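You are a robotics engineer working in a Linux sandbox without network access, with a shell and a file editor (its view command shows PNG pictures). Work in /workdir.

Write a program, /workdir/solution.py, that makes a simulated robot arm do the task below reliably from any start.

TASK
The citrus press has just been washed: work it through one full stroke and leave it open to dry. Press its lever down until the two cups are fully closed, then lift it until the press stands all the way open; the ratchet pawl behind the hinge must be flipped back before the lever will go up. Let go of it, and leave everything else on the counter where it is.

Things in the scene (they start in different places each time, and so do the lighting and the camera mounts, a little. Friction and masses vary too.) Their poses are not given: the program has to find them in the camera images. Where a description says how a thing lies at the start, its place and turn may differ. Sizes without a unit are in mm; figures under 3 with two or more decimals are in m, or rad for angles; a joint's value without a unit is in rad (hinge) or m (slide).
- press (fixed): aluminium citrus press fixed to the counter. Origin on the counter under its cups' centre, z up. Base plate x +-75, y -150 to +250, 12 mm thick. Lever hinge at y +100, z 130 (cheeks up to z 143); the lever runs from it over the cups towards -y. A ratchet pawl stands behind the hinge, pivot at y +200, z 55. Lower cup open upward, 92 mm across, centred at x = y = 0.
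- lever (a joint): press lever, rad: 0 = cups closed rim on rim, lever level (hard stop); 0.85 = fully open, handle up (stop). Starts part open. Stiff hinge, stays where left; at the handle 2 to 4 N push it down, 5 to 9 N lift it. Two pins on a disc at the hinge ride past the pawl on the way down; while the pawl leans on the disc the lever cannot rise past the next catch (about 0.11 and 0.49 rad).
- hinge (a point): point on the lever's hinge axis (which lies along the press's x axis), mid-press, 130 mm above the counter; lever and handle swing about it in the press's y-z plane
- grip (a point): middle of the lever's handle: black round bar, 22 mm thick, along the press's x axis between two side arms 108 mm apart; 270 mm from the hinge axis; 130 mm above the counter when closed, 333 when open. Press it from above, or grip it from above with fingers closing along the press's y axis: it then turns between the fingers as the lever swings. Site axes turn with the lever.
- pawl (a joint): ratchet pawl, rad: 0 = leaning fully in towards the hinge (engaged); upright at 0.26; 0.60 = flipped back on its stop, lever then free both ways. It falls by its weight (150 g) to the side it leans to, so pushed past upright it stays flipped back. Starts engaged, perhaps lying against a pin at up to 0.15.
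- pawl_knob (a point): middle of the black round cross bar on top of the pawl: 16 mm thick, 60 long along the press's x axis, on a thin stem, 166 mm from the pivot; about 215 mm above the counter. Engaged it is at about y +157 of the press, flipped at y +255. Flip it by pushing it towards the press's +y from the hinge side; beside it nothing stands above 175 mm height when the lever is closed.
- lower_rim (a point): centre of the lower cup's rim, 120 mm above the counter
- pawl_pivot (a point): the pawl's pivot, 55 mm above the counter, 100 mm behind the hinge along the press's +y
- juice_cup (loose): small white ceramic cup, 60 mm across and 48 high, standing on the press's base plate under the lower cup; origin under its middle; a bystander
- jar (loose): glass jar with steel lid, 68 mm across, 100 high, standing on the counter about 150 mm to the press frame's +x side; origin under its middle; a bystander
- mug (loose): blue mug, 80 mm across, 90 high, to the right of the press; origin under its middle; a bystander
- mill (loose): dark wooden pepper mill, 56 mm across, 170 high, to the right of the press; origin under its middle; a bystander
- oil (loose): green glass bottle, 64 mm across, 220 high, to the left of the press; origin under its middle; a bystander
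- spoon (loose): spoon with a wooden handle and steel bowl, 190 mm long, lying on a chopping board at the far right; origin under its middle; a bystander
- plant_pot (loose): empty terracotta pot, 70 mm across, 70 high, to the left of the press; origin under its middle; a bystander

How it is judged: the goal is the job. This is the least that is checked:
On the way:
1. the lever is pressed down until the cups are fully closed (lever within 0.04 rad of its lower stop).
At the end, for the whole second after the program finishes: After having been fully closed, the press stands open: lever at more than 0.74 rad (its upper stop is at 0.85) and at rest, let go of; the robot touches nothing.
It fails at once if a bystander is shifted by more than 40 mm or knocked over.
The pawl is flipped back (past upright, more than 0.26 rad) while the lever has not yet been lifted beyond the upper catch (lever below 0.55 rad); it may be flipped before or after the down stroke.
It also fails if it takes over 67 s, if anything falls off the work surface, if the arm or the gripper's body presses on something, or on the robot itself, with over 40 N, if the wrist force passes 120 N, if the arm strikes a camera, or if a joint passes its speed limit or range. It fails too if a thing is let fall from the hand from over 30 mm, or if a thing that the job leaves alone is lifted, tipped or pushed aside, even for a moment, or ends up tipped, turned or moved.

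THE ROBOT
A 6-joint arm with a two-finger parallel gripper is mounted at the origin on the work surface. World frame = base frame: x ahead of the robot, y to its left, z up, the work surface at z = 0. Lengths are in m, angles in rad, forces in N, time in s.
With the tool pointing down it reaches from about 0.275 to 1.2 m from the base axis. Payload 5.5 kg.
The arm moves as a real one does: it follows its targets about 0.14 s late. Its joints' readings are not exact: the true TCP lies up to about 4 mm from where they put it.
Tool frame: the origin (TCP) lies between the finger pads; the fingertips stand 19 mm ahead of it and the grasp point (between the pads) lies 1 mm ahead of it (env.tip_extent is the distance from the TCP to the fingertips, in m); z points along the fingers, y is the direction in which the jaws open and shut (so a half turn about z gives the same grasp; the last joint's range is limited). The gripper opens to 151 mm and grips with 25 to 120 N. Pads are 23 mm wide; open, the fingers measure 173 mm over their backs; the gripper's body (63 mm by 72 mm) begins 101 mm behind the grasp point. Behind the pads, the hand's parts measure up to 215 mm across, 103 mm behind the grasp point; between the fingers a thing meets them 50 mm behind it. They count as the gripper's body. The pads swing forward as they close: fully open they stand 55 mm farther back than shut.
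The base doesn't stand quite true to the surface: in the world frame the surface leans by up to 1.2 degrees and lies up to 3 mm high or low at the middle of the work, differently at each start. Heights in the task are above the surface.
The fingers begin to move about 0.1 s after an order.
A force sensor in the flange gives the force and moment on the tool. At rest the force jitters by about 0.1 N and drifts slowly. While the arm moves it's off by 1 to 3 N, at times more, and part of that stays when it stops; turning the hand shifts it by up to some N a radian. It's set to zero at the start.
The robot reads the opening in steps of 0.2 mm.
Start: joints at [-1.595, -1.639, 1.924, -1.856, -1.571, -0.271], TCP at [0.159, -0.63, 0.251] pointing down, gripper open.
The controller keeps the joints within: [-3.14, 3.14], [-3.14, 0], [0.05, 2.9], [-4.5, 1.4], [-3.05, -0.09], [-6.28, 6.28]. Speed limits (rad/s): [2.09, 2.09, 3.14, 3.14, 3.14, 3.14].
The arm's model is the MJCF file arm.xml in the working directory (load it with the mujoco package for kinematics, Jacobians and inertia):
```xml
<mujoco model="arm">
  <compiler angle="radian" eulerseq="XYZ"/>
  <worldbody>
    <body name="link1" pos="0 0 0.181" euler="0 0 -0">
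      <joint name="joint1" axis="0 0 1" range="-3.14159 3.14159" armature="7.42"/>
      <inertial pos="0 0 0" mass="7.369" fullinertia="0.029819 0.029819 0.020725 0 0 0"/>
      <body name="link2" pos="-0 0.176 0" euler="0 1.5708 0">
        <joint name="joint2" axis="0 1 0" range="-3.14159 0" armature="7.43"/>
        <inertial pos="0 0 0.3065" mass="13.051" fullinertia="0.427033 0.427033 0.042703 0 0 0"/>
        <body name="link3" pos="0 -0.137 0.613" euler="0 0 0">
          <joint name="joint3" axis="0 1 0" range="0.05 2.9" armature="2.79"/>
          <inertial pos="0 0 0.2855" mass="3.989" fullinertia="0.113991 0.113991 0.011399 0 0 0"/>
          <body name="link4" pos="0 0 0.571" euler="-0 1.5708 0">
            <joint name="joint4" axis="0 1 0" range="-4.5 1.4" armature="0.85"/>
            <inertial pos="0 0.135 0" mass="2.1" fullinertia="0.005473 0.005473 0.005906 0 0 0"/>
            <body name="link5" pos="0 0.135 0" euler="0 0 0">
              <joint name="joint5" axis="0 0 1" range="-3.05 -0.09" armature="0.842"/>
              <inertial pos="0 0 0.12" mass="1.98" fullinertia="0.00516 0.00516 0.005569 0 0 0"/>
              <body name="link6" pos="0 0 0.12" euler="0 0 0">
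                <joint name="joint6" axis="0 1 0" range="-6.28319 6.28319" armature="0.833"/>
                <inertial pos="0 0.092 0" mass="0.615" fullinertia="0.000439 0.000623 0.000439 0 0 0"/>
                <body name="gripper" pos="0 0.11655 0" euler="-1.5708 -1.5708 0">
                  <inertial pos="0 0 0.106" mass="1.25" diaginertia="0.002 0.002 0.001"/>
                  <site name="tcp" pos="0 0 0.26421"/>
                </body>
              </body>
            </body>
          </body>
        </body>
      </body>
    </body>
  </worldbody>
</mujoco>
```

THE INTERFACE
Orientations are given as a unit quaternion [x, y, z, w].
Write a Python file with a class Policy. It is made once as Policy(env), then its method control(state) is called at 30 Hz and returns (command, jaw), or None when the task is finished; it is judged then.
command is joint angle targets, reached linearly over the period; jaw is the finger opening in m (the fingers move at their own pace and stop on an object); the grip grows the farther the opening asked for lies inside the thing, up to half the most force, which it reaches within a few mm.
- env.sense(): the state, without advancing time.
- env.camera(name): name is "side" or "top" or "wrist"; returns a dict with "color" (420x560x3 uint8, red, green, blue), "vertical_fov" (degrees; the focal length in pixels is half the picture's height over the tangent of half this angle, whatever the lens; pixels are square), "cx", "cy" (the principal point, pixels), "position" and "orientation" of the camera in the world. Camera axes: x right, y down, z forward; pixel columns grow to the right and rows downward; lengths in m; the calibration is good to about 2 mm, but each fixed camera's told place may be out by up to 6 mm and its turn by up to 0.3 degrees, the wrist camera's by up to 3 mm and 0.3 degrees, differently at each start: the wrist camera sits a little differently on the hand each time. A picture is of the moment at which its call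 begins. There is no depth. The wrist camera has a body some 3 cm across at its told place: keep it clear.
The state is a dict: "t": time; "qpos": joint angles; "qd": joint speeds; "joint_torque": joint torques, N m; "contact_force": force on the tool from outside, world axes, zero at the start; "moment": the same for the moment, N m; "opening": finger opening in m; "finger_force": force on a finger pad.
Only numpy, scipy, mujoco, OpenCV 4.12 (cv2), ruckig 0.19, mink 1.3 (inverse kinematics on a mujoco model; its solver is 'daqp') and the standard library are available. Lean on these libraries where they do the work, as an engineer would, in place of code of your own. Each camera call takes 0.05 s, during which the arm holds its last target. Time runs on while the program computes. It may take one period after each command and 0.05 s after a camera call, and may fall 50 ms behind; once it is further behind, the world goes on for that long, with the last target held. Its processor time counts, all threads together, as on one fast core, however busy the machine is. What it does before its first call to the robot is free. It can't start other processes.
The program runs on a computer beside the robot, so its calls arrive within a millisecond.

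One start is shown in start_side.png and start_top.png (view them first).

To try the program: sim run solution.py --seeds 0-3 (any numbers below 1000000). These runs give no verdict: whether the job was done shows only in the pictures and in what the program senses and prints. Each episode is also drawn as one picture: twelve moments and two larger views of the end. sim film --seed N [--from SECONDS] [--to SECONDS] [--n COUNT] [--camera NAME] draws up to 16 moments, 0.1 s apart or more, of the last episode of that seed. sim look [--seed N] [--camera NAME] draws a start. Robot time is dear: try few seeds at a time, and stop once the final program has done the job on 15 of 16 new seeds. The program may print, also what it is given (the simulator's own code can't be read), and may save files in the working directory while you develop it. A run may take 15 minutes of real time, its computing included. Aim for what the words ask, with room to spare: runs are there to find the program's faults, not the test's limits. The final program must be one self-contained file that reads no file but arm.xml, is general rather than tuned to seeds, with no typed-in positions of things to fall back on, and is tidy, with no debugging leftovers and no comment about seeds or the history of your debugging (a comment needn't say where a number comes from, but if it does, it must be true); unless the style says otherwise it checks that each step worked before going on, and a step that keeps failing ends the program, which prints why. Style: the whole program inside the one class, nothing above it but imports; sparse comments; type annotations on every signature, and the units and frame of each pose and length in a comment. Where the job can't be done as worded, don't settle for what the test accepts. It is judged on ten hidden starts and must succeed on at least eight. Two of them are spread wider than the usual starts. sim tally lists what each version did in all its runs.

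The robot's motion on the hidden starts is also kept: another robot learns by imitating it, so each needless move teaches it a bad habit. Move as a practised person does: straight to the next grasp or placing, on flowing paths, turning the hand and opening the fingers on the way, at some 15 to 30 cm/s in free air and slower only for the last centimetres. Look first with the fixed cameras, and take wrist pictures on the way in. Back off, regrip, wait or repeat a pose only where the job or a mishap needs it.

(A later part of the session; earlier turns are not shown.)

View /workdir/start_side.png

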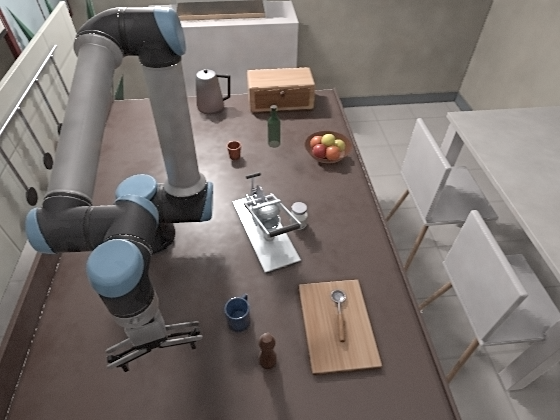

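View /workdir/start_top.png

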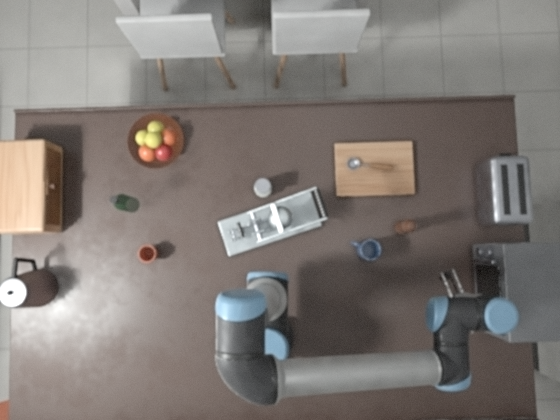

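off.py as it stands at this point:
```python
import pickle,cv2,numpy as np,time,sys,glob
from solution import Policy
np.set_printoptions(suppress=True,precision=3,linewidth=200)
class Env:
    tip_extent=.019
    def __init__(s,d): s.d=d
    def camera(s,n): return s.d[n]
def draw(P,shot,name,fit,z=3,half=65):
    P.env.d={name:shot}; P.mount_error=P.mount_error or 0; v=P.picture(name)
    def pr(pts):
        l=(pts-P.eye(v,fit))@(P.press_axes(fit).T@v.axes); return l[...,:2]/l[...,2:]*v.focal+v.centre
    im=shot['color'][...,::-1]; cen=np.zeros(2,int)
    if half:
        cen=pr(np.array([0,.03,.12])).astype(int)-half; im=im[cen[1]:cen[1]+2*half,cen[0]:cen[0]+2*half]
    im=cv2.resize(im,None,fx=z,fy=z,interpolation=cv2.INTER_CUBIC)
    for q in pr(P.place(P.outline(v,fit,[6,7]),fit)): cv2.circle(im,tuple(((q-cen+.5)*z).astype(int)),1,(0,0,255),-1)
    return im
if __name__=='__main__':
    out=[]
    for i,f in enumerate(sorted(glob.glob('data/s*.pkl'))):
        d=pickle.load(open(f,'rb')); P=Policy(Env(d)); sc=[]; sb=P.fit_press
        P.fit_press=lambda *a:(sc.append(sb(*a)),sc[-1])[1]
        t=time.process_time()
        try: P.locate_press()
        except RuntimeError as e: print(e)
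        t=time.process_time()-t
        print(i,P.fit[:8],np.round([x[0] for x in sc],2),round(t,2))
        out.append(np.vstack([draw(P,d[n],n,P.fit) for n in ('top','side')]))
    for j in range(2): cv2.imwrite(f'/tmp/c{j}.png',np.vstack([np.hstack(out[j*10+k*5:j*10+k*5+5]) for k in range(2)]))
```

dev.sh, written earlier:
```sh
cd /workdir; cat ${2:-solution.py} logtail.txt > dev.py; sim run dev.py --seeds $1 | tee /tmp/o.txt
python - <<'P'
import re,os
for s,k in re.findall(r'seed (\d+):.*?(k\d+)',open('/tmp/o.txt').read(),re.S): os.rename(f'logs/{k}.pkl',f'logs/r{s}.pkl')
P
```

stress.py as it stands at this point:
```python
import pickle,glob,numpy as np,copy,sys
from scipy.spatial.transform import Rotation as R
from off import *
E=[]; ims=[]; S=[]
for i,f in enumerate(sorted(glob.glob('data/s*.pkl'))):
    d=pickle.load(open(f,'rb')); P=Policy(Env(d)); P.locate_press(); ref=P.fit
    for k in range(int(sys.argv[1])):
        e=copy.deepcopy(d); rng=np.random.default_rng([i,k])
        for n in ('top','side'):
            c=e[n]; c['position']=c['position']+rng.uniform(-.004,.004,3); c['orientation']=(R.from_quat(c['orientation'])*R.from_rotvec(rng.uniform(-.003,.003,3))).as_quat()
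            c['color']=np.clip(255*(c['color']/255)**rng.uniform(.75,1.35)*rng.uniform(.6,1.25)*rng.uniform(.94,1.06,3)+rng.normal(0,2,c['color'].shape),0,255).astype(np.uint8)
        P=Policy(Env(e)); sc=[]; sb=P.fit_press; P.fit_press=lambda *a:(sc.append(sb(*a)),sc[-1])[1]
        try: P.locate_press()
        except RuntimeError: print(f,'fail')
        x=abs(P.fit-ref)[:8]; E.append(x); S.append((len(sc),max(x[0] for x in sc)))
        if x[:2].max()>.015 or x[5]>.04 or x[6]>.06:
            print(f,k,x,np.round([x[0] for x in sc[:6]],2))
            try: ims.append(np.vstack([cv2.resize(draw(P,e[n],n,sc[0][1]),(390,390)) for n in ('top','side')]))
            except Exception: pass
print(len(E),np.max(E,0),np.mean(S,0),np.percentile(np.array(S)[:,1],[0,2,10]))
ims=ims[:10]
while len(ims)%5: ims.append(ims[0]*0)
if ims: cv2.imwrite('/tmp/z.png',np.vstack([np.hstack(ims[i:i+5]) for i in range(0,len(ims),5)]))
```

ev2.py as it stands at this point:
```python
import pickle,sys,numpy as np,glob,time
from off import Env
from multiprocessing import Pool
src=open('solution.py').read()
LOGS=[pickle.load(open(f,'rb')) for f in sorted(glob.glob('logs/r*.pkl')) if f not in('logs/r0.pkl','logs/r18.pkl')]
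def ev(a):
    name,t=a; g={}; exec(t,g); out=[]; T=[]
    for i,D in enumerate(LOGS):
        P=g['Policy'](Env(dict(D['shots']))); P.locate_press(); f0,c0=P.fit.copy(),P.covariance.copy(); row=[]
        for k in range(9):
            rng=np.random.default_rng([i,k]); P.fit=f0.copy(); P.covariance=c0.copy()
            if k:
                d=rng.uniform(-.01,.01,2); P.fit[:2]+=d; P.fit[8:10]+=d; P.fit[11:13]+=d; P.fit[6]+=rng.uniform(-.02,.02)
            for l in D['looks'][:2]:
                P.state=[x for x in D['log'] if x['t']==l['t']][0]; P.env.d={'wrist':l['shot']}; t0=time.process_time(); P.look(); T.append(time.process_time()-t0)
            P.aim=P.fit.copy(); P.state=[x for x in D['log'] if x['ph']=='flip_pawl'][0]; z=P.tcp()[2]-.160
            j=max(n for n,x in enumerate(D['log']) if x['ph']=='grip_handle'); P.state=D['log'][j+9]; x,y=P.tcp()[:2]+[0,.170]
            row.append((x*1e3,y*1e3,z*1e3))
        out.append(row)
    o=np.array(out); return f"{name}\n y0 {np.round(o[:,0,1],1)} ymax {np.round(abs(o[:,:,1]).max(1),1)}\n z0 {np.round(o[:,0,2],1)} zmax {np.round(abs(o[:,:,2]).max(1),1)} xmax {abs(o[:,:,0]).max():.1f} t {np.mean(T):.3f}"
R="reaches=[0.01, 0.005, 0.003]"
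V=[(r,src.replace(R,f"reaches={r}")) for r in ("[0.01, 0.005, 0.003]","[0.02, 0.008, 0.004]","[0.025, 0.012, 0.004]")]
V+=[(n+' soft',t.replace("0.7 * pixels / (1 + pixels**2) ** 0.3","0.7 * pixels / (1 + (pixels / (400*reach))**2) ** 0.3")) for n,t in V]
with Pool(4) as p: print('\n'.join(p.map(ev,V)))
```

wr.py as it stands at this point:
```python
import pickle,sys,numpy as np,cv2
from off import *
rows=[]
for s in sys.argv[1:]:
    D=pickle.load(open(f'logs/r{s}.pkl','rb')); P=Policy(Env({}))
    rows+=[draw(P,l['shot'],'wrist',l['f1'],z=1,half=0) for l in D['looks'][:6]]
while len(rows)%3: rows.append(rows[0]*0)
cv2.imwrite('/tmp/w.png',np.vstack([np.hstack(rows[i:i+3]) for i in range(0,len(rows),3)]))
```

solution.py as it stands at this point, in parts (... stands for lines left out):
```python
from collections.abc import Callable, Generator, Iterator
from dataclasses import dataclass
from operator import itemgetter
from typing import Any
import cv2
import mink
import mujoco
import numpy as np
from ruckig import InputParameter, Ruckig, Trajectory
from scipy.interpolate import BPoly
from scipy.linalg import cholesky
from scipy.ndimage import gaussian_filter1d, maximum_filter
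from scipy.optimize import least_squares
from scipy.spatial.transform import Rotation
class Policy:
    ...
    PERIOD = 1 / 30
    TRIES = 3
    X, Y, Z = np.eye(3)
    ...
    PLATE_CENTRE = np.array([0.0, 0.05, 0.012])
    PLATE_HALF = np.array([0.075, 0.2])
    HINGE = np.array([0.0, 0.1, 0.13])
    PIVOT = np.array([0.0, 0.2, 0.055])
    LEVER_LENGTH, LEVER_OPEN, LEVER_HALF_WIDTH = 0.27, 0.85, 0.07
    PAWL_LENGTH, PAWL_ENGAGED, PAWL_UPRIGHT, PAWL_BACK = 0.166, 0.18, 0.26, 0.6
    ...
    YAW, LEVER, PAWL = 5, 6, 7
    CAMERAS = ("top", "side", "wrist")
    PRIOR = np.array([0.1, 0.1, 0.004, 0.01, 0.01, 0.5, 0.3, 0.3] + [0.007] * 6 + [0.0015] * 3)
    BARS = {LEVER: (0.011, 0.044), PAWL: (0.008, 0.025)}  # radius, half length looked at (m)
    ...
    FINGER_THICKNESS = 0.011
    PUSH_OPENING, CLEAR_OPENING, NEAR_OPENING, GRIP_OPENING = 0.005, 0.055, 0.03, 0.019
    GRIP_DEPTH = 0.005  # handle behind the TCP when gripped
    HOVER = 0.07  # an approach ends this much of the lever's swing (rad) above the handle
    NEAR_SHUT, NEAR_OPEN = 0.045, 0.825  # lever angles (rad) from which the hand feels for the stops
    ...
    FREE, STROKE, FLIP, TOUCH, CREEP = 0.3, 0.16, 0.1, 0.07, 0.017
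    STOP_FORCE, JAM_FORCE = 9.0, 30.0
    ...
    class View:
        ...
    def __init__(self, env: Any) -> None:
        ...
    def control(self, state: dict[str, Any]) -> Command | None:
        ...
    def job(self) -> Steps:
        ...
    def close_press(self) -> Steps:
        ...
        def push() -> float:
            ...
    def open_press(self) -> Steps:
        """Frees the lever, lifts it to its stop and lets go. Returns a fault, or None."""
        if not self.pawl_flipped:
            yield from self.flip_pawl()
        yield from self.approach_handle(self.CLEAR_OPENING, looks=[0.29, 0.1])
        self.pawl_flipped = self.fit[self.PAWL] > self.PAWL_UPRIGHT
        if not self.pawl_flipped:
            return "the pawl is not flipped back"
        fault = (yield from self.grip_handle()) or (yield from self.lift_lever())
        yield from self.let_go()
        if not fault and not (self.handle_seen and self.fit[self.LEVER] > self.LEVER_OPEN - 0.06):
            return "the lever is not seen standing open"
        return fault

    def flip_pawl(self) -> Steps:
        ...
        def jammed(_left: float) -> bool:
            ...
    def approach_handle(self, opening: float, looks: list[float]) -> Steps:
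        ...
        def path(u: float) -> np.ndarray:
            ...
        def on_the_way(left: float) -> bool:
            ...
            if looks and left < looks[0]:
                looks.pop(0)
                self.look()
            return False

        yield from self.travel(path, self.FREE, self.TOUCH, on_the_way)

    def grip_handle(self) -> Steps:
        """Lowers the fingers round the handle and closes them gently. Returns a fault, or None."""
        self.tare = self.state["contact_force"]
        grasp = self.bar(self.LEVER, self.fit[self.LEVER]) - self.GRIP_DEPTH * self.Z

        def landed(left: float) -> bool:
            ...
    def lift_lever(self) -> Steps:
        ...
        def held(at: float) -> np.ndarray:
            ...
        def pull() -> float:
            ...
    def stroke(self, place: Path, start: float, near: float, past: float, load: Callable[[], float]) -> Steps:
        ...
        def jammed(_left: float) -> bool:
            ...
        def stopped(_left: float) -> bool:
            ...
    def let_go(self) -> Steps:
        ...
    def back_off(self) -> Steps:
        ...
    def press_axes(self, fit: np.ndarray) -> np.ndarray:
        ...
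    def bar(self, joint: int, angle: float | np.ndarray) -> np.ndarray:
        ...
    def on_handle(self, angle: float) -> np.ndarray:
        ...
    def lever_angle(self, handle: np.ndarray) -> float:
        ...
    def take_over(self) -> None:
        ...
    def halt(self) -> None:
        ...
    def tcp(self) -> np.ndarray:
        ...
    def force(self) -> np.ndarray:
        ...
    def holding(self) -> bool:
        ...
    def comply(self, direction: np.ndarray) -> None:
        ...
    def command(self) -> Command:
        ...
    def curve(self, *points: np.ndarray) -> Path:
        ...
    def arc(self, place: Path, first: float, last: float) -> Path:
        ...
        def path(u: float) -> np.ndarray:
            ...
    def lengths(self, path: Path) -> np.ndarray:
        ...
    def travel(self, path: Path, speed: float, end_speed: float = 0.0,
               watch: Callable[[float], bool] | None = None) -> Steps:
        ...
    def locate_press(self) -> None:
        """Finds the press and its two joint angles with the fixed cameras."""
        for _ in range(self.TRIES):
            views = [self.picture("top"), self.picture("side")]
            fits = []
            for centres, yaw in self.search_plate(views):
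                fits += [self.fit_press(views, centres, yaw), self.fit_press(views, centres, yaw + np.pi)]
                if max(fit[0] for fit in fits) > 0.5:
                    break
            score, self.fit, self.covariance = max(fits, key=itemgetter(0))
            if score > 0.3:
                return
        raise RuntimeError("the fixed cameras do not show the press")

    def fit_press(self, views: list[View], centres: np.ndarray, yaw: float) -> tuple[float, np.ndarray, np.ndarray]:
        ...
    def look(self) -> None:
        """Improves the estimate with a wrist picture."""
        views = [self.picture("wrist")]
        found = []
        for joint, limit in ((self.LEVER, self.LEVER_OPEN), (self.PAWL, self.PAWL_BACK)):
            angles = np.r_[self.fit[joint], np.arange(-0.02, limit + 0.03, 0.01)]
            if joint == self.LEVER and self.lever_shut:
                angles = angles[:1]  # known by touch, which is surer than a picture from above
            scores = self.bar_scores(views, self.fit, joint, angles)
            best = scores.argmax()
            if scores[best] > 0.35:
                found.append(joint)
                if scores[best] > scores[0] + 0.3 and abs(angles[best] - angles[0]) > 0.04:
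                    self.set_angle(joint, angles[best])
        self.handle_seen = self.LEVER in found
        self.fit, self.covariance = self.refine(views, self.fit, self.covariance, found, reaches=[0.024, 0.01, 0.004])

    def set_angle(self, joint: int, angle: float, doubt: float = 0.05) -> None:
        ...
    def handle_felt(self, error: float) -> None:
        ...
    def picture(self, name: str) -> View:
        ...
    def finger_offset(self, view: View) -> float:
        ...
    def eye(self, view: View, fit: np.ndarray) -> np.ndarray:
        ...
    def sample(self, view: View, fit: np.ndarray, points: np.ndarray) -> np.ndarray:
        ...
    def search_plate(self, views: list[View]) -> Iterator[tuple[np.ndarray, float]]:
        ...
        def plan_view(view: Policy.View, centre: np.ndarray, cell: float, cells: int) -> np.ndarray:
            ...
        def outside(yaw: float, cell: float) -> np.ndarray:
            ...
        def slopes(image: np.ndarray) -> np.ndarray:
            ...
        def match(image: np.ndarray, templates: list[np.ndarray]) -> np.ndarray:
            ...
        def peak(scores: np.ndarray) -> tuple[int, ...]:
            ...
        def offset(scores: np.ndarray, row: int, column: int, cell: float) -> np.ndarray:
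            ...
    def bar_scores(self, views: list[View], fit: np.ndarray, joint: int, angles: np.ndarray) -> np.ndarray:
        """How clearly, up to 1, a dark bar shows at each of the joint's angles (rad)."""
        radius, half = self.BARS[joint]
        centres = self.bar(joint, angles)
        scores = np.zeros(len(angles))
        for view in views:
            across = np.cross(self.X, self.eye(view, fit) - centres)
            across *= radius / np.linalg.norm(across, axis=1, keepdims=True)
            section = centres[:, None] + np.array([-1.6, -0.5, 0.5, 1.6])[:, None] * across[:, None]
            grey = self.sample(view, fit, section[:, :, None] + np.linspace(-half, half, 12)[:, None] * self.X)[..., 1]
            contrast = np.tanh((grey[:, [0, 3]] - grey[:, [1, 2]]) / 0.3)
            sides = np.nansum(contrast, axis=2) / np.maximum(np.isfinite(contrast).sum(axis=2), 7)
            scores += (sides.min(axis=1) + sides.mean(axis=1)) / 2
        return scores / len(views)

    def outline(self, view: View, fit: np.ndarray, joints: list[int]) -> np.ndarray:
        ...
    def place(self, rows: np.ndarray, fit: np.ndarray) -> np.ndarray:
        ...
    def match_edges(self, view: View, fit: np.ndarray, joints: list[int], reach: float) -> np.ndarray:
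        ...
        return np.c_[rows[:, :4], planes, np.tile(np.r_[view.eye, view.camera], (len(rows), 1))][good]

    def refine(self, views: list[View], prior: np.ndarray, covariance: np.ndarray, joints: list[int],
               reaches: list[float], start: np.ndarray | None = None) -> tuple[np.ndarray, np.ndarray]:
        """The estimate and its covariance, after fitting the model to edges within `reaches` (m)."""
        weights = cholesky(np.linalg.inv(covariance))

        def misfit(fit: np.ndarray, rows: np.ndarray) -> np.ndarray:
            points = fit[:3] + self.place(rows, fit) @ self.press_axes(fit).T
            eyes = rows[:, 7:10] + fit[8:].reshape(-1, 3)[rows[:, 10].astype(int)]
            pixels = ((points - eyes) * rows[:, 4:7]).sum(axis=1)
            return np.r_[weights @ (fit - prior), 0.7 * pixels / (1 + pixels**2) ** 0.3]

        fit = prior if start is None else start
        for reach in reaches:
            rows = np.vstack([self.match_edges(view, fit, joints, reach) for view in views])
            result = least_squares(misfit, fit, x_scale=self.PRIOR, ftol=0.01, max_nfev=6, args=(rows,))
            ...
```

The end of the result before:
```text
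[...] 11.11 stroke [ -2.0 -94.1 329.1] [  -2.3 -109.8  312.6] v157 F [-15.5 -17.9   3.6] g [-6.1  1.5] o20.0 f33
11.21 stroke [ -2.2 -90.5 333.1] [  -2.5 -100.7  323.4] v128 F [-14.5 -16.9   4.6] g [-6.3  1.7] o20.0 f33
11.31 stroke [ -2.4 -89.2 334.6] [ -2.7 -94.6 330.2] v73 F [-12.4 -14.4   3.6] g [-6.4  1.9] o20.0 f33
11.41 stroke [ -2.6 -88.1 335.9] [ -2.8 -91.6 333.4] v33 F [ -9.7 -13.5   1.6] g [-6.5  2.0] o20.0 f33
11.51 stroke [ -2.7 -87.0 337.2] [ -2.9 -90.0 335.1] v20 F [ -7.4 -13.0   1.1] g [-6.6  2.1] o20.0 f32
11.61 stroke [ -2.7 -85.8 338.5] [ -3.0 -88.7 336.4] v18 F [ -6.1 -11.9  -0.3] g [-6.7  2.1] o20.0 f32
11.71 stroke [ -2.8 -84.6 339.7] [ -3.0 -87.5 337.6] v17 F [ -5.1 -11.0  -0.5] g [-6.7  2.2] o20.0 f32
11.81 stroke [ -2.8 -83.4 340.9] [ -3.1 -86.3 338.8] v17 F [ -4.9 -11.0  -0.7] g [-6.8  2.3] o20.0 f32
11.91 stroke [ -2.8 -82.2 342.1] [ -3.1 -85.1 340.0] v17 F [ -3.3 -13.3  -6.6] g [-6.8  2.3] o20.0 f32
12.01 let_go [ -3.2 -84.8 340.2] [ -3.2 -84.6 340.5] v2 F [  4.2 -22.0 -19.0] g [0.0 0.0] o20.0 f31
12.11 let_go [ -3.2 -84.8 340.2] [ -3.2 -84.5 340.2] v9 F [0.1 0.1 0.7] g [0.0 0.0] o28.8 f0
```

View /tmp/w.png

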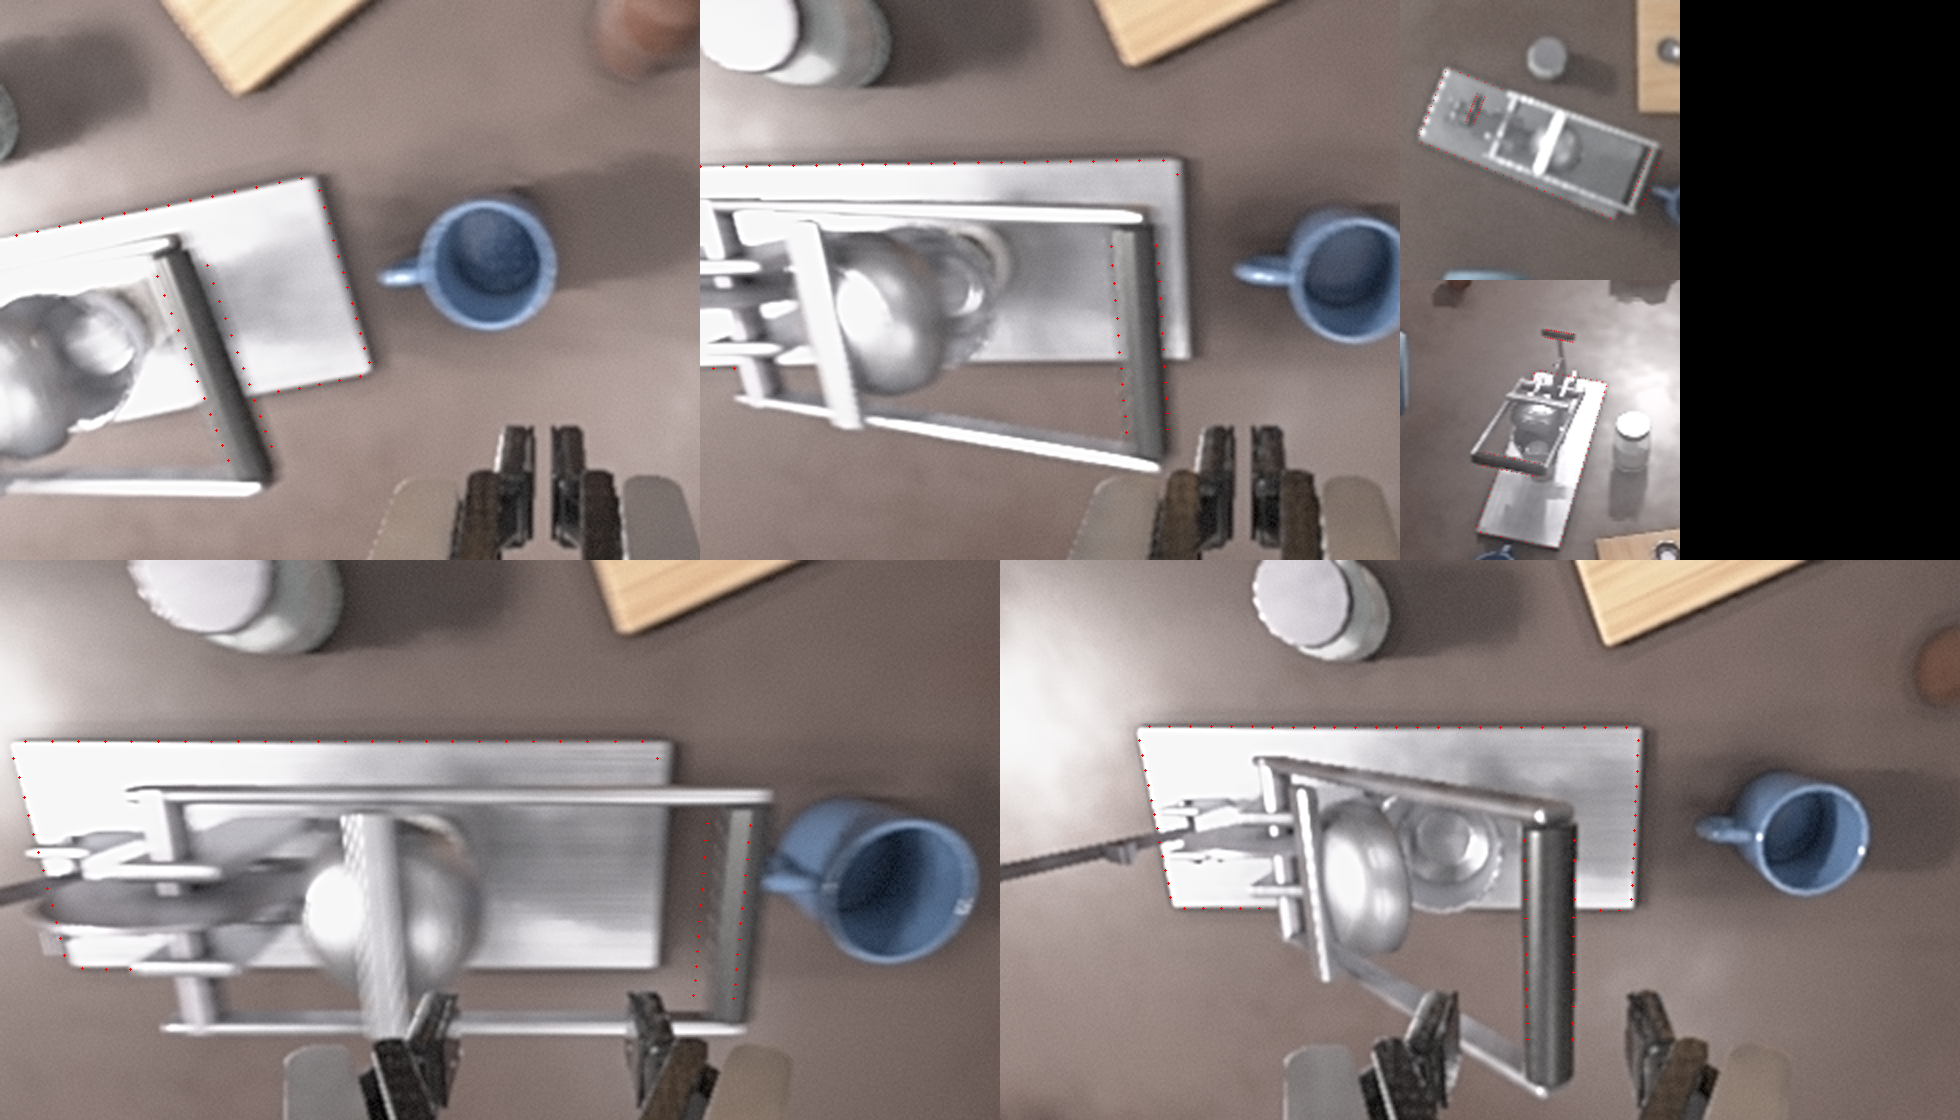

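```bash
cd /workdir; cat > ev3.py <<'E'
import pickle,sys,numpy as np,glob,copy
from off import Env
from multiprocessing import Pool
import mink,mujoco
src=open('solution.py').read()
N=[1,2,3,4,6,100,101,102,103,212]
LOGS=[pickle.load(open(f'logs/r{n}.pkl','rb')) for n in N]
c=mink.Configuration(mujoco.MjModel.from_xml_path('arm.xml'))
def vel(st):
    c.update(st['qpos']); a=c.get_transform_frame_to_world('tcp','site').translation().copy(); c.update(st['qpos']+st['qd']*.01); return (c.get_transform_frame_to_world('tcp','site').translation()-a)/.01
def ev(a):
    name,t,tau=a; g={}; exec(t,g); out=[]
    for i,D in enumerate(LOGS):
        L=D['log']; P=g['Policy'](Env(dict(D['shots']))); P.locate_press()
        def look(k):
            l=D['looks'][k]; P.state=[x for x in L if x['t']==l['t']][0]; sh=dict(l['shot'])
            if P.mount_error is None: P.env.d={'wrist':sh}; P.picture('wrist')
            sh['position']=sh['position']-tau*vel(P.state); P.env.d={'wrist':sh}; P.look(); P.aim=P.fit.copy()
        def at(st): P.state=st; return P.tcp()
        j=max(n for n,x in enumerate(L) if x['ph']=='grip_handle'); G=L[j+9]; top=[x for x in L if x['ph']=='let_go'][-1]
        gy=lambda: (at(G)[1]+.170+G['F'][1]/12e3)*1e3
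        look(0); look(1); y2=gy(); h=at([x for x in L if x['ph']=='flip_pawl'][0])[2]-.160
        P.set_angle(6,0.,doubt=.003); P.lever_shut=True; P.handle_felt(h); P.set_angle(7,.6); look(2); look(3)
        y4=gy(); z4=(at([x for x in L if x['ph']=='flip_pawl'][0])[2]-.160)*1e3; ty=(at(top)[1]+.0782)*1e3; tx=(at(top)[0]-at(G)[0])*1e3
        P.set_angle(6,.85); P.lever_shut=False; look(4)
        out.append((y2,h*1e3,y4,z4,ty,(P.fit[6]-.85)*1e3))
    o=np.array(out).T
    return name+'\n'+'\n'.join(f'  {n} rms {np.sqrt((r**2).mean()):.1f} {np.round(r,1)}' for n,r in zip(('y2','z2','y4','z4','ty','fin'),o))
def noise(t,s): return t.replace('        views = [self.picture("wrist")]\n',f'        views = [self.picture("wrist")]\n        self.covariance[-3:, -3:] += {s}**2 * np.eye(3)\n')
w=lambda t,k:t.replace("0.7 * pixels /",f"{k} * pixels /")
if __name__=='__main__':
  np.set_printoptions(linewidth=200,suppress=True)
  V=[('now',src,0),('tau5',src,.005),('tau10',src,.01),('noise2',noise(src,.002),0),('w.35',w(src,.35),0),('noise2 w.35',w(noise(src,.002),.35),0),('noise3 w.5',w(noise(src,.003),.5),0),('noise2 w.5 tau5',w(noise(src,.002),.5),0.005)]
  with Pool(4) as p: print('\n'.join(p.map(ev,V)))
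E
OMP_NUM_THREADS=1 python ev3.py
```

```text
now
  y2 rms 2.0 [-0.1  0.5  0.5  1.   1.2  1.2  1.1  0.8 -0.3 -5.8]
  z2 rms 2.9 [ 0.8 -2.4  0.4  4.5  0.5  2.5  2.9  1.4  0.8  6.6]
  y4 rms 2.1 [ 0.2  1.5  0.9  0.8  1.3  2.2  1.4  0.7 -0.3 -5.8]
  z4 rms 0.3 [-0.1 -0.5 -0.2  0.6  0.   0.2  0.1  0.3  0.1  0.4]
  ty rms 2.3 [ 0.8  1.   0.8  0.3  1.7  2.2  1.8 -0.9 -0.4 -6.3]
  fin rms 12.5 [ -0.7  -2.5  -1.2  -2.1   4.1   2.    4.3  -8.3  -0.1 -37.8]
tau5
  y2 rms 2.2 [ 1.1  1.3  1.3  2.3  2.3  2.4  1.8  2.1 -0.1 -4.5]
  z2 rms 3.0 [ 0.9 -2.4  0.4  4.6  0.6  2.3  2.7  1.6  0.4  6.7]
  y4 rms 1.8 [ 0.1  1.1  0.4  0.8  1.1  2.6  0.7  0.8 -1.4 -4.4]
  z4 rms 0.5 [ 0.7 -0.1  0.5  1.1  0.3  0.2  0.5  0.6  0.1  0.5]
  ty rms 2.0 [ 1.9  1.2  1.2  0.6  1.5  2.2  1.6 -0.6 -1.8 -4.2]
  fin rms 8.9 [  4.   -2.7  -0.5  -1.    2.9   3.2   2.2  -7.   -8.6 -24.8]
tau10
  y2 rms 2.7 [ 2.2  2.3  2.   3.6  3.4  3.   2.5  3.4  0.  -3.2]
  z2 rms 3.0 [ 1.1 -2.3  0.5  4.7  0.7  1.5  2.6  1.8  0.2  6.8]
  y4 rms 1.9 [ 0.9  1.   0.3  2.5  2.4  2.1  0.2  2.8 -2.5 -2. ]
  z4 rms 0.6 [1.  0.3 1.  0.9 0.3 0.2 0.9 0.3 0.1 0.3]
  ty rms 2.1 [ 3.6  1.3  1.2  1.8  2.9  1.3  1.8  1.  -3.4 -0.1]
  fin rms 8.4 [ 12.2  -2.1  -0.2   7.8  10.9  -2.    2.5   3.2 -17.8  -6.5]
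noise2
  y2 rms 1.9 [-0.4  0.3  2.1  1.1  1.   2.4  2.3  0.7 -1.4 -3.8]
  z2 rms 2.4 [ 1.  -1.9 -1.7  4.3  1.4  2.1  1.2  0.8  1.1  4.5]
  y4 rms 1.8 [-0.4  0.2  1.6  1.3  1.   2.2  1.8  0.8 -1.5 -4.1]
  z4 rms 0.2 [ 0.1 -0.2 -0.1  0.4  0.1  0.1  0.1  0.1  0.1  0.3]
  ty rms 1.8 [ 0.6 -0.1  2.   1.1  1.2  1.7  3.1 -0.4 -1.5 -3.1]
  fin rms 5.1 [ 0.1 -0.9 -1.2 -2.1  2.5  4.1 11.9 -7.  -1.5 -6.1]
w.35
  y2 rms 3.7 [ -0.    0.4   0.8   1.2   1.1   1.6   1.4   0.7 -10.5  -4.2]
  z2 rms 2.8 [ 1.5 -2.2  0.2  5.2  1.1  2.5  3.8  0.4  0.8  4.9]
  y4 rms 3.4 [ 0.3  1.6  1.   0.8  1.3  2.8  1.5  0.5 -9.3 -3.7]
  z4 rms 0.2 [ 0.1 -0.2 -0.   0.4  0.1  0.1  0.3  0.1  0.1  0.3]
  ty rms 3.1 [ 1.2  1.2  1.4  0.4  1.6  3.1  2.5 -1.2 -7.8 -3.4]
  fin rms 11.1 [  0.8  -1.7   1.   -2.6   3.1   6.3   6.6 -10.7 -26.8 -17.2]
noise2 w.35
  y2 rms 4.0 [ -0.4   0.1   1.9   1.3   0.9   3.1   2.4   0.5 -10.9  -4. ]
  z2 rms 2.7 [ 1.8 -1.6 -0.6  5.1  1.8  2.1  3.1  0.3  1.   5. ]
  y4 rms 3.6 [-0.3  0.2  1.7  1.4  1.   3.   2.   0.5 -9.9 -3.7]
  z4 rms 0.2 [ 0.1 -0.1 -0.   0.4  0.1  0.1  0.2  0.   0.1  0.3]
  ty rms 3.3 [ 0.7 -0.5  2.3  1.3  1.   2.8  3.5 -1.2 -8.5 -3. ]
  fin rms 6.5 [ 1.1 -3.   0.6 -0.1  1.5  8.9 12.5 -9.5 -1.1 -9. ]
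noise3 w.5
  y2 rms 2.3 [-0.7  0.3  3.1  1.3  1.   3.6  2.8  0.5 -2.9 -3.2]
  z2 rms 2.5 [ 1.5 -1.7 -1.5  4.8  2.   2.2  2.2  0.4  0.9  4.4]
  y4 rms 2.2 [-0.6  0.2  2.7  1.5  1.   3.5  2.5  0.6 -2.9 -3.2]
  z4 rms 0.2 [ 0.1 -0.1 -0.1  0.4  0.2  0.1  0.1  0.   0.1  0.2]
  ty rms 2.3 [ 0.5 -0.3  3.5  1.6  1.1  3.2  4.  -0.6 -2.6 -2.1]
  fin rms 5.5 [ 0.6 -2.1  2.1 -0.8  0.8  5.6 13.9 -7.  -0.1 -4.8]
noise2 w.5 tau5
  y2 rms 2.3 [ 0.7  0.9  3.   2.5  2.1  3.3  2.8  1.9 -1.3 -2.9]
  z2 rms 2.5 [ 1.5 -1.8 -1.4  4.8  1.3  1.5  2.3  0.7  0.7  4.7]
  y4 rms 2.2 [ 0.7  0.9  2.6  2.5  2.1  3.2  2.3  1.9 -1.5 -2.9]
  z4 rms 0.2 [ 0.1 -0.1 -0.   0.4  0.1  0.1  0.2  0.1  0.1  0.3]
  ty rms 2.3 [ 2.   0.6  3.5  2.6  2.3  2.4  3.9  0.6 -1.3 -1.6]
  fin rms 5.0 [ 1.3 -2.2  1.8 -1.4  1.1  1.9 11.7 -8.8 -2.4 -4.1]
```

```bash
cd /workdir; python - <<'E'
t=open('solution.py').read()
t=t.replace('        views = [self.picture("wrist")]\n','        views = [self.picture("wrist")]\n        self.covariance[-3:, -3:] += 0.002**2 * np.eye(3)  # blur displaces each picture a little (m)\n')
open('solution.py','w').write(t)
import pickle
for n in (100,101,102,103,212): pickle.dump(dict(pickle.load(open(f'logs/r{n}.pkl','rb'))['shots']),open(f'data/s{n}.pkl','wb'))
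E
cat > e4.py <<'E'
from ev3 import *
np.set_printoptions(linewidth=200,suppress=True)
soft=lambda k:src.replace("(1 + pixels**2) ** 0.3",f"(1 + (pixels / ({k} * reach)) ** 2) ** 0.3")
with Pool(4) as p: print('\n'.join(p.map(ev,[('now',src,0),('soft250',soft(250),0),('soft250 w.35',w(soft(250),.35),0),('soft400',soft(400),0)])))
E
OMP_NUM_THREADS=1 python e4.py; python - <<'E'
import pickle,glob,numpy as np
from off import *
for f in sorted(glob.glob('data/s*.pkl')):
    P=Policy(Env(pickle.load(open(f,'rb')))); sc=[]; sb=P.fit_press; P.fit_press=lambda *a:(sc.append(sb(*a)),sc[-1])[1]; P.locate_press()
    v=[P.picture('top'),P.picture('side')]
    print(f,*[np.round([P.bar_scores([u],x[1],j,x[1][[j]])[0] for j in(6,7) for u in v],2) for x in sc[:2]])
E
```

```text
now
  y2 rms 1.9 [-0.4  0.3  2.1  1.1  1.   2.4  2.3  0.7 -1.4 -3.8]
  z2 rms 2.4 [ 1.  -1.9 -1.7  4.3  1.4  2.1  1.2  0.8  1.1  4.5]
  y4 rms 1.8 [-0.4  0.2  1.6  1.3  1.   2.2  1.8  0.8 -1.5 -4.1]
  z4 rms 0.2 [ 0.1 -0.2 -0.1  0.4  0.1  0.1  0.1  0.1  0.1  0.3]
  ty rms 1.8 [ 0.6 -0.1  2.   1.1  1.2  1.7  3.1 -0.4 -1.5 -3.1]
  fin rms 5.1 [ 0.1 -0.9 -1.2 -2.1  2.5  4.1 11.9 -7.  -1.5 -6.1]
soft250
  y2 rms 1.8 [-0.3  0.3  1.7  1.1  1.   2.4  2.5  0.7 -1.4 -3.7]
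  z2 rms 2.3 [ 0.7 -1.8 -1.6  4.2  1.2  2.   0.8  0.6  1.   4.6]
  y4 rms 1.8 [-0.4  0.3  1.3  1.2  1.   2.2  1.9  0.8 -1.5 -4. ]
  z4 rms 0.2 [ 0.1 -0.2 -0.1  0.4  0.1  0.1  0.1  0.1  0.1  0.3]
  ty rms 1.7 [ 0.7 -0.   1.5  1.   1.3  1.6  3.4 -0.5 -1.4 -2.7]
  fin rms 5.3 [ 1.1 -0.3 -2.6 -2.4  3.2  4.2 13.6 -6.9 -1.6 -3. ]
soft250 w.35
  y2 rms 2.0 [-0.5  0.2  1.8  1.3  0.9  3.   2.4  0.4 -1.7 -4.1]
  z2 rms 2.8 [ 1.6 -1.7 -0.6  5.1  1.7  2.2  3.   0.3  1.2  5.3]
  y4 rms 1.9 [-0.4  0.3  1.6  1.3  0.9  2.9  2.1  0.4 -1.7 -3.7]
  z4 rms 0.2 [ 0.1 -0.1 -0.   0.4  0.1  0.2  0.2  0.   0.1  0.3]
  ty rms 2.0 [ 0.6 -0.3  2.1  1.3  1.   2.7  3.6 -1.3 -1.4 -3. ]
  fin rms 6.6 [  0.9  -2.5   0.3   0.    1.6   8.6  13.1 -10.   -0.3  -8.9]
soft400
  y2 rms 1.8 [-0.3  0.4  1.7  1.1  0.9  1.8  2.6  0.6 -1.3 -3.6]
  z2 rms 2.3 [ 0.7 -1.5 -1.7  4.3  1.4  1.3  0.6  0.4  1.1  4.8]
  y4 rms 1.6 [-0.3  0.4  1.3  1.2  1.   1.7  2.   0.8 -1.4 -3.6]
  z4 rms 0.2 [ 0.1 -0.1 -0.1  0.4  0.1  0.   0.1  0.1  0.1  0.1]
  ty rms 1.6 [ 1.   0.1  1.3  1.   1.3  0.9  3.5 -0.6 -1.3 -2.1]
  fin rms 5.4 [ 2.4  0.1 -3.2 -2.2  2.9  2.7 14.3 -7.2 -1.1  0.7]
data/s000.pkl [0.32 0.97 0.78 0.78] [-0.04  0.16  0.02  0.93]
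data/s001.pkl [0.94 0.43 0.83 0.73] [-0.01  0.47 -0.03  0.41]
data/s002.pkl [0.1  0.93 0.73 0.97] [-0.14  0.59  0.03  0.99]
data/s003.pkl [0.19 0.86 0.79 0.94] [-0.04  0.42 -0.23 -0.06]
data/s004.pkl [0.88 0.87 0.86 0.82] [-0.03  0.47 -0.03  0.81]
data/s005.pkl [0.8  0.92 0.84 0.84] [-0.01  0.37  0.03 -0.07]
data/s006.pkl [ 0.86  0.96  0.74 -0.19] [ 0.2  -0.03  0.07  0.15]
data/s007.pkl [0.53 0.68 0.79 0.83] [-0.11  0.44  0.11  0.03]
data/s008.pkl [0.33 0.82 0.8  0.78] [ 0.03 -0.01  0.04  0.46]
data/s009.pkl [0.85 0.84 0.84 0.82] [-0.03  0.44 -0.02  0.83]
data/s010.pkl [0.85 0.61 0.73 0.76] [ 0.23  0.01 -0.04 -0.03]
data/s011.pkl [0.33 0.68 0.81 0.26] [ 0.2   0.06 -0.01  0.06]
data/s012.pkl [0.91 0.94 0.88 0.81] [-0.1   0.56  0.13 -0.23]
data/s013.pkl [0.78 0.94 0.83 0.68] [-0.    0.2  -0.11 -0.08]
data/s014.pkl [0.02 0.87 0.74 0.88] [-0.11  0.54 -0.01  0.92]
data/s015.pkl [0.81 0.87 0.81 0.82] [ 0.01  0.46 -0.02  0.9 ]
data/s016.pkl [0.94 0.91 0.92 0.59] [ 0.22 -0.05 -0.05  0.93]
data/s017.pkl [0.67 0.72 0.79 0.86] [-0.05  0.59 -0.03  0.59]
data/s018.pkl [0.32 0.86 0.73 0.67] [-0.    0.45 -0.07  0.14]
data/s019.pkl [0.32 0.93 0.81 0.32] [ 0.23  0.59 -0.1   0.14]
data/s100.pkl [0.86 0.95 0.7  0.77] [-0.02  0.3  -0.02  0.15]
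data/s101.pkl [0.26 0.8  0.72 0.88] [-0.03  0.27  0.07  0.12]
data/s102.pkl [0.87 0.73 0.8  0.68] [-0.    0.28 -0.01  0.76]
data/s103.pkl [0.84 0.77 0.74 0.72] [ 0.1   0.   -0.01  0.4 ]
data/s212.pkl [-0.59  0.8   0.5   0.79] [0.19 0.   0.02 0.13]
```

```bash
cd /workdir; python - <<'E'
t=open('solution.py').read()
def rep(a,b):
    global t
    assert t.count(a)==1,a
    t=t.replace(a,b)
rep("def misfit(fit: np.ndarray, rows: np.ndarray) ->","def misfit(fit: np.ndarray, rows: np.ndarray, outlier_px: float) ->")
rep("(1 + pixels**2) ** 0.3","(1 + (pixels / outlier_px) ** 2) ** 0.3")
rep("args=(rows,)","args=(rows, 400 * reach)")
rep("scores += (sides.min(axis=1) + sides.mean(axis=1)) / 2","scores += np.maximum(sides.min(axis=1) + sides.mean(axis=1), 0.0) / 2")
rep("for fit in fits) > 0.5","for fit in fits) > 0.45")
open('solution.py','w').write(t)
E
awk 'length>120' solution.py; python stress.py 8; OMP_NUM_THREADS=1 python - <<'E'
e=open('/workdir/ev2.py').read(); exec(e[:e.index('R="reaches')]); print(ev(('now',src)))
E
```

```text
200 [0.007 0.009 0.003 0.006 0.002 0.019 0.012 0.018] [2.    0.731] [0.464 0.504 0.587]
now
 y0 [ 0.5  1.2  2.5  0.4 -0.9  0.1 -1.4  1.5  0.4  0.3] ymax [1.5 3.6 3.8 1.9 2.3 2.1 3.7 3.2 2.7 2.2]
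 z0 [ 0.7  1.3  0.6  0.4  1.1 -1.5  5.  -1.7  4.3  1.4] zmax [1.5 3.2 5.3 2.  1.6 1.5 7.1 4.2 5.8 2.6] xmax 7.3 t 0.059
```

```bash
cd /workdir; sim run solution.py --seeds 300-307 | grep -v drawn | tee /tmp/a.txt; grep -q -E "Giving|_press:" /tmp/a.txt || sim run solution.py --seeds 308-315 | grep -v drawn
```

```text
seed 300: ran (15.83 s, 0.05 s of it while the program computed)
  peaks (forces smoothed over 0.04 s; joint_speed as a share of its limit): {'wrist_N': 24.82, 'joint_speed': 0.36}
  printed:
    The press was closed fully and now stands open.
seed 301: ran (15.78 s)
  peaks (forces smoothed over 0.04 s; joint_speed as a share of its limit): {'wrist_N': 30.51, 'joint_speed': 0.28}
  printed:
    The press was closed fully and now stands open.
seed 302: ran (15.42 s)
  peaks (forces smoothed over 0.04 s; joint_speed as a share of its limit): {'wrist_N': 46.29, 'joint_speed': 0.31}
  printed:
    The press was closed fully and now stands open.
seed 303: ran (15.75 s)
  peaks (forces smoothed over 0.04 s; joint_speed as a share of its limit): {'wrist_N': 29.3, 'joint_speed': 0.27}
  printed:
    The press was closed fully and now stands open.
seed 304: ran (14.78 s)
  peaks (forces smoothed over 0.04 s; joint_speed as a share of its limit): {'wrist_N': 25.86, 'joint_speed': 0.35}
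  printed:
    The press was closed fully and now stands open.
seed 305: ran (15.38 s)
  peaks (forces smoothed over 0.04 s; joint_speed as a share of its limit): {'wrist_N': 26.11, 'joint_speed': 0.28}
  printed:
    The press was closed fully and now stands open.
seed 306: ran (15.9 s, 0.05 s of it while the program computed)
  peaks (forces smoothed over 0.04 s; joint_speed as a share of its limit): {'wrist_N': 29.52, 'joint_speed': 0.27}
  printed:
    The press was closed fully and now stands open.
seed 307: ran (15.5 s, 0.25 s of it while the program computed)
  peaks (forces smoothed over 0.04 s; joint_speed as a share of its limit): {'wrist_N': 31.33, 'joint_speed': 0.3}
  printed:
    The press was closed fully and now stands open.
8 run
seed 308: ran (14.97 s, 0.06 s of it while the program computed)
  peaks (forces smoothed over 0.04 s; joint_speed as a share of its limit): {'wrist_N': 31.24, 'joint_speed': 0.3}
  printed:
    The press was closed fully and now stands open.
seed 309: ran (15.35 s)
  peaks (forces smoothed over 0.04 s; joint_speed as a share of its limit): {'wrist_N': 29.65, 'joint_speed': 0.28}
  printed:
    The press was closed fully and now stands open.
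seed 310: ran (15.58 s)
  peaks (forces smoothed over 0.04 s; joint_speed as a share of its limit): {'wrist_N': 34.46, 'joint_speed': 0.37}
  printed:
    The press was closed fully and now stands open.
seed 311: ran (15.18 s)
  peaks (forces smoothed over 0.04 s; joint_speed as a share of its limit): {'wrist_N': 27.59, 'joint_speed': 0.29}
  printed:
    The press was closed fully and now stands open.
seed 312: ran (15.45 s)
  peaks (forces smoothed over 0.04 s; joint_speed as a share of its limit): {'wrist_N': 31.47, 'joint_speed': 0.32}
  printed:
    The press was closed fully and now stands open.
seed 313: ran (15.37 s, 0.09 s of it while the program computed)
  peaks (forces smoothed over 0.04 s; joint_speed as a share of its limit): {'wrist_N': 26.99, 'joint_speed': 0.26}
  printed:
    The press was closed fully and now stands open.
seed 314: ran (15.35 s)
  peaks (forces smoothed over 0.04 s; joint_speed as a share of its limit): {'wrist_N': 29.0, 'joint_speed': 0.29}
  printed:
    The press was closed fully and now stands open.
seed 315: ran (16.02 s)
  peaks (forces smoothed over 0.04 s; joint_speed as a share of its limit): {'wrist_N': 26.8, 'joint_speed': 0.25}
  printed:
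    The press was closed fully and now stands open.
8 run
```

```bash
cd /workdir; python - <<'E'
import cv2,glob,numpy as np
I=[cv2.imread(glob.glob(f'pics/film_*_{s}.png')[0]) for s in range(300,316)]
e=[cv2.resize(i[675:,:600],(400,300)) for i in I]
cv2.imwrite('/tmp/w.png',np.vstack([np.hstack(e[k:k+4]) for k in range(0,16,4)]))
E
sim tally solution.py | tail -2; mkdir -p /tmp/dev && mv cmp.py dev.py dev.sh e4.py ev*.py fing.py grab.py logtail.txt mishap.py off.py pk.py proto.py pw.py replay.py show.py stress.py vis.py wr.py data logs /tmp/dev/; rm -rf __pycache__; ls; grep -n "#" solution.py | sed -n '20,60p'
```

View /tmp/w.png

```text
version 10, dev.py: 1 runs, on seeds 212; peak wrist force 34 N, highest fall 0 mm, largest shift of a thing to be left alone 0 mm
version 11, solution.py as it stands: 16 runs, on seeds 300-315; peak wrist force 46 N, highest fall 0 mm, largest shift of a thing to be left alone 0 mm
arm.xml
pics
solution.py
start_side.png
start_top.png
84:        self.point = np.zeros(3)  # TCP target (m, press frame)
85:        self.give = np.zeros(3)  # yielded to contact forces (m, press frame)
86:        self.speed = 0.0  # m/s along the path
87:        self.clock = 0.0  # s into the present path
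88:        self.heading = 0.0  # hand's yaw (rad, world)
89:        self.half_turns = 0  # between the press's yaw and the hand's
90:        self.jaw = self.PUSH_OPENING  # m
91:        self.tare = np.zeros(3)  # N, world
103:    # ---- The job ----
139:        # The lever may be anywhere: leave the way the hand came.
162:        behind = self.Z * (self.env.tip_extent - 0.012) - self.Y * reach  # knob to TCP (m, press frame)
225:        offset = self.point - self.bar(self.LEVER, start)  # handle to TCP (m, press frame)
228:            # The turning handle rolls down the pads, so the hand rises that much further.
281:    # ---- Geometry of the press ----
304:    # ---- Motion ----
341:        most = np.where(np.arange(len(self.fit)) < 3, 0.004, 0.02)  # m or rad a period
390:    # ---- Vision ----
423:        self.covariance[-3:, -3:] += 0.002**2 * np.eye(3)  # blur displaces each picture a little (m)
428:                angles = angles[:1]  # known by touch, which is surer than a picture from above
456:        # Plate and glossy bars are grey: they differ from counter and crockery in tint if not in brightness.
467:            image[200:, 205:345] = image[226:, 135:420] = image[270:] = np.nan  # the hand
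518:        # Bright oblongs anywhere ahead of the robot, then the outline of each in both pictures.
519:        ahead = 0.72 * self.X + self.PLATE_CENTRE * self.Z  # middle of the area searched (m, world)
537:            # The cameras may disagree by a few cells, so each gets its own centre.
572:                edges.append((joint, (radius - 0.001) * across, self.X, across, half, 12))  # dark bars look thin
579:        # Leave out the plate's edges where they pass behind the lever.
608:            # A bar's two edges are sought as a pair, so that a highlight is not taken for one.
```

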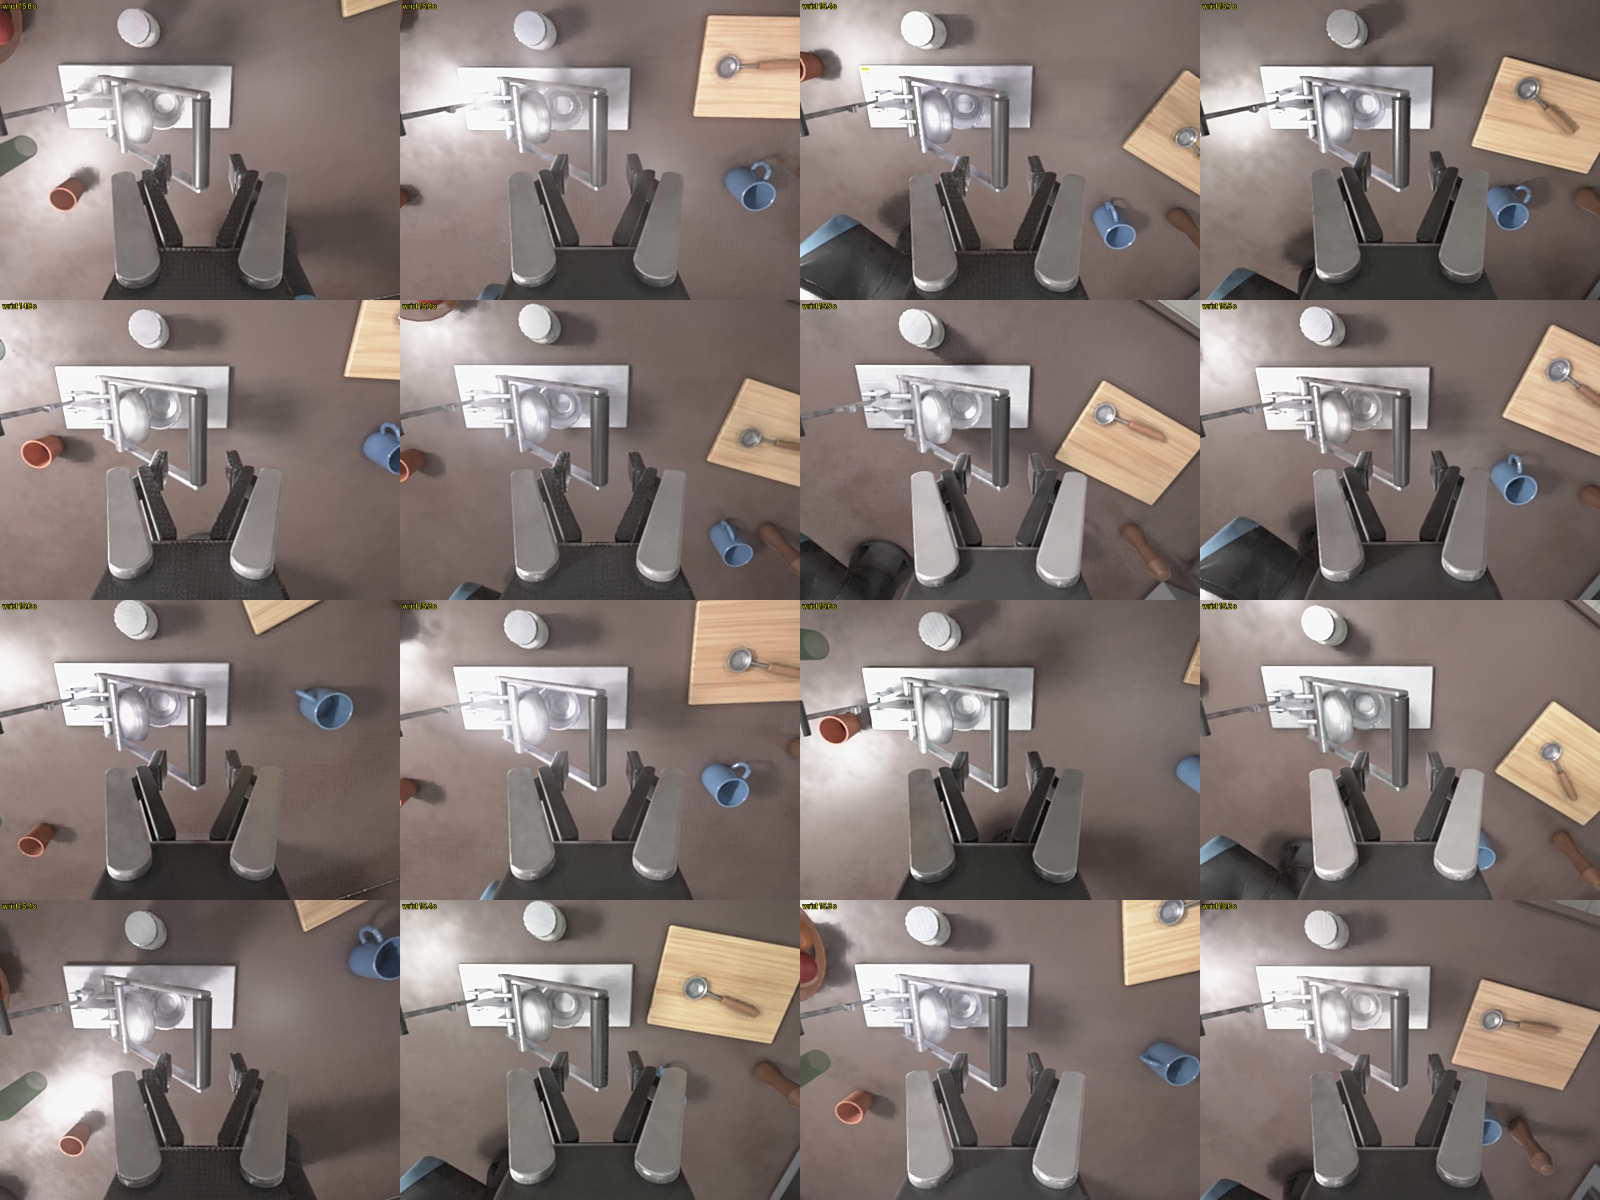

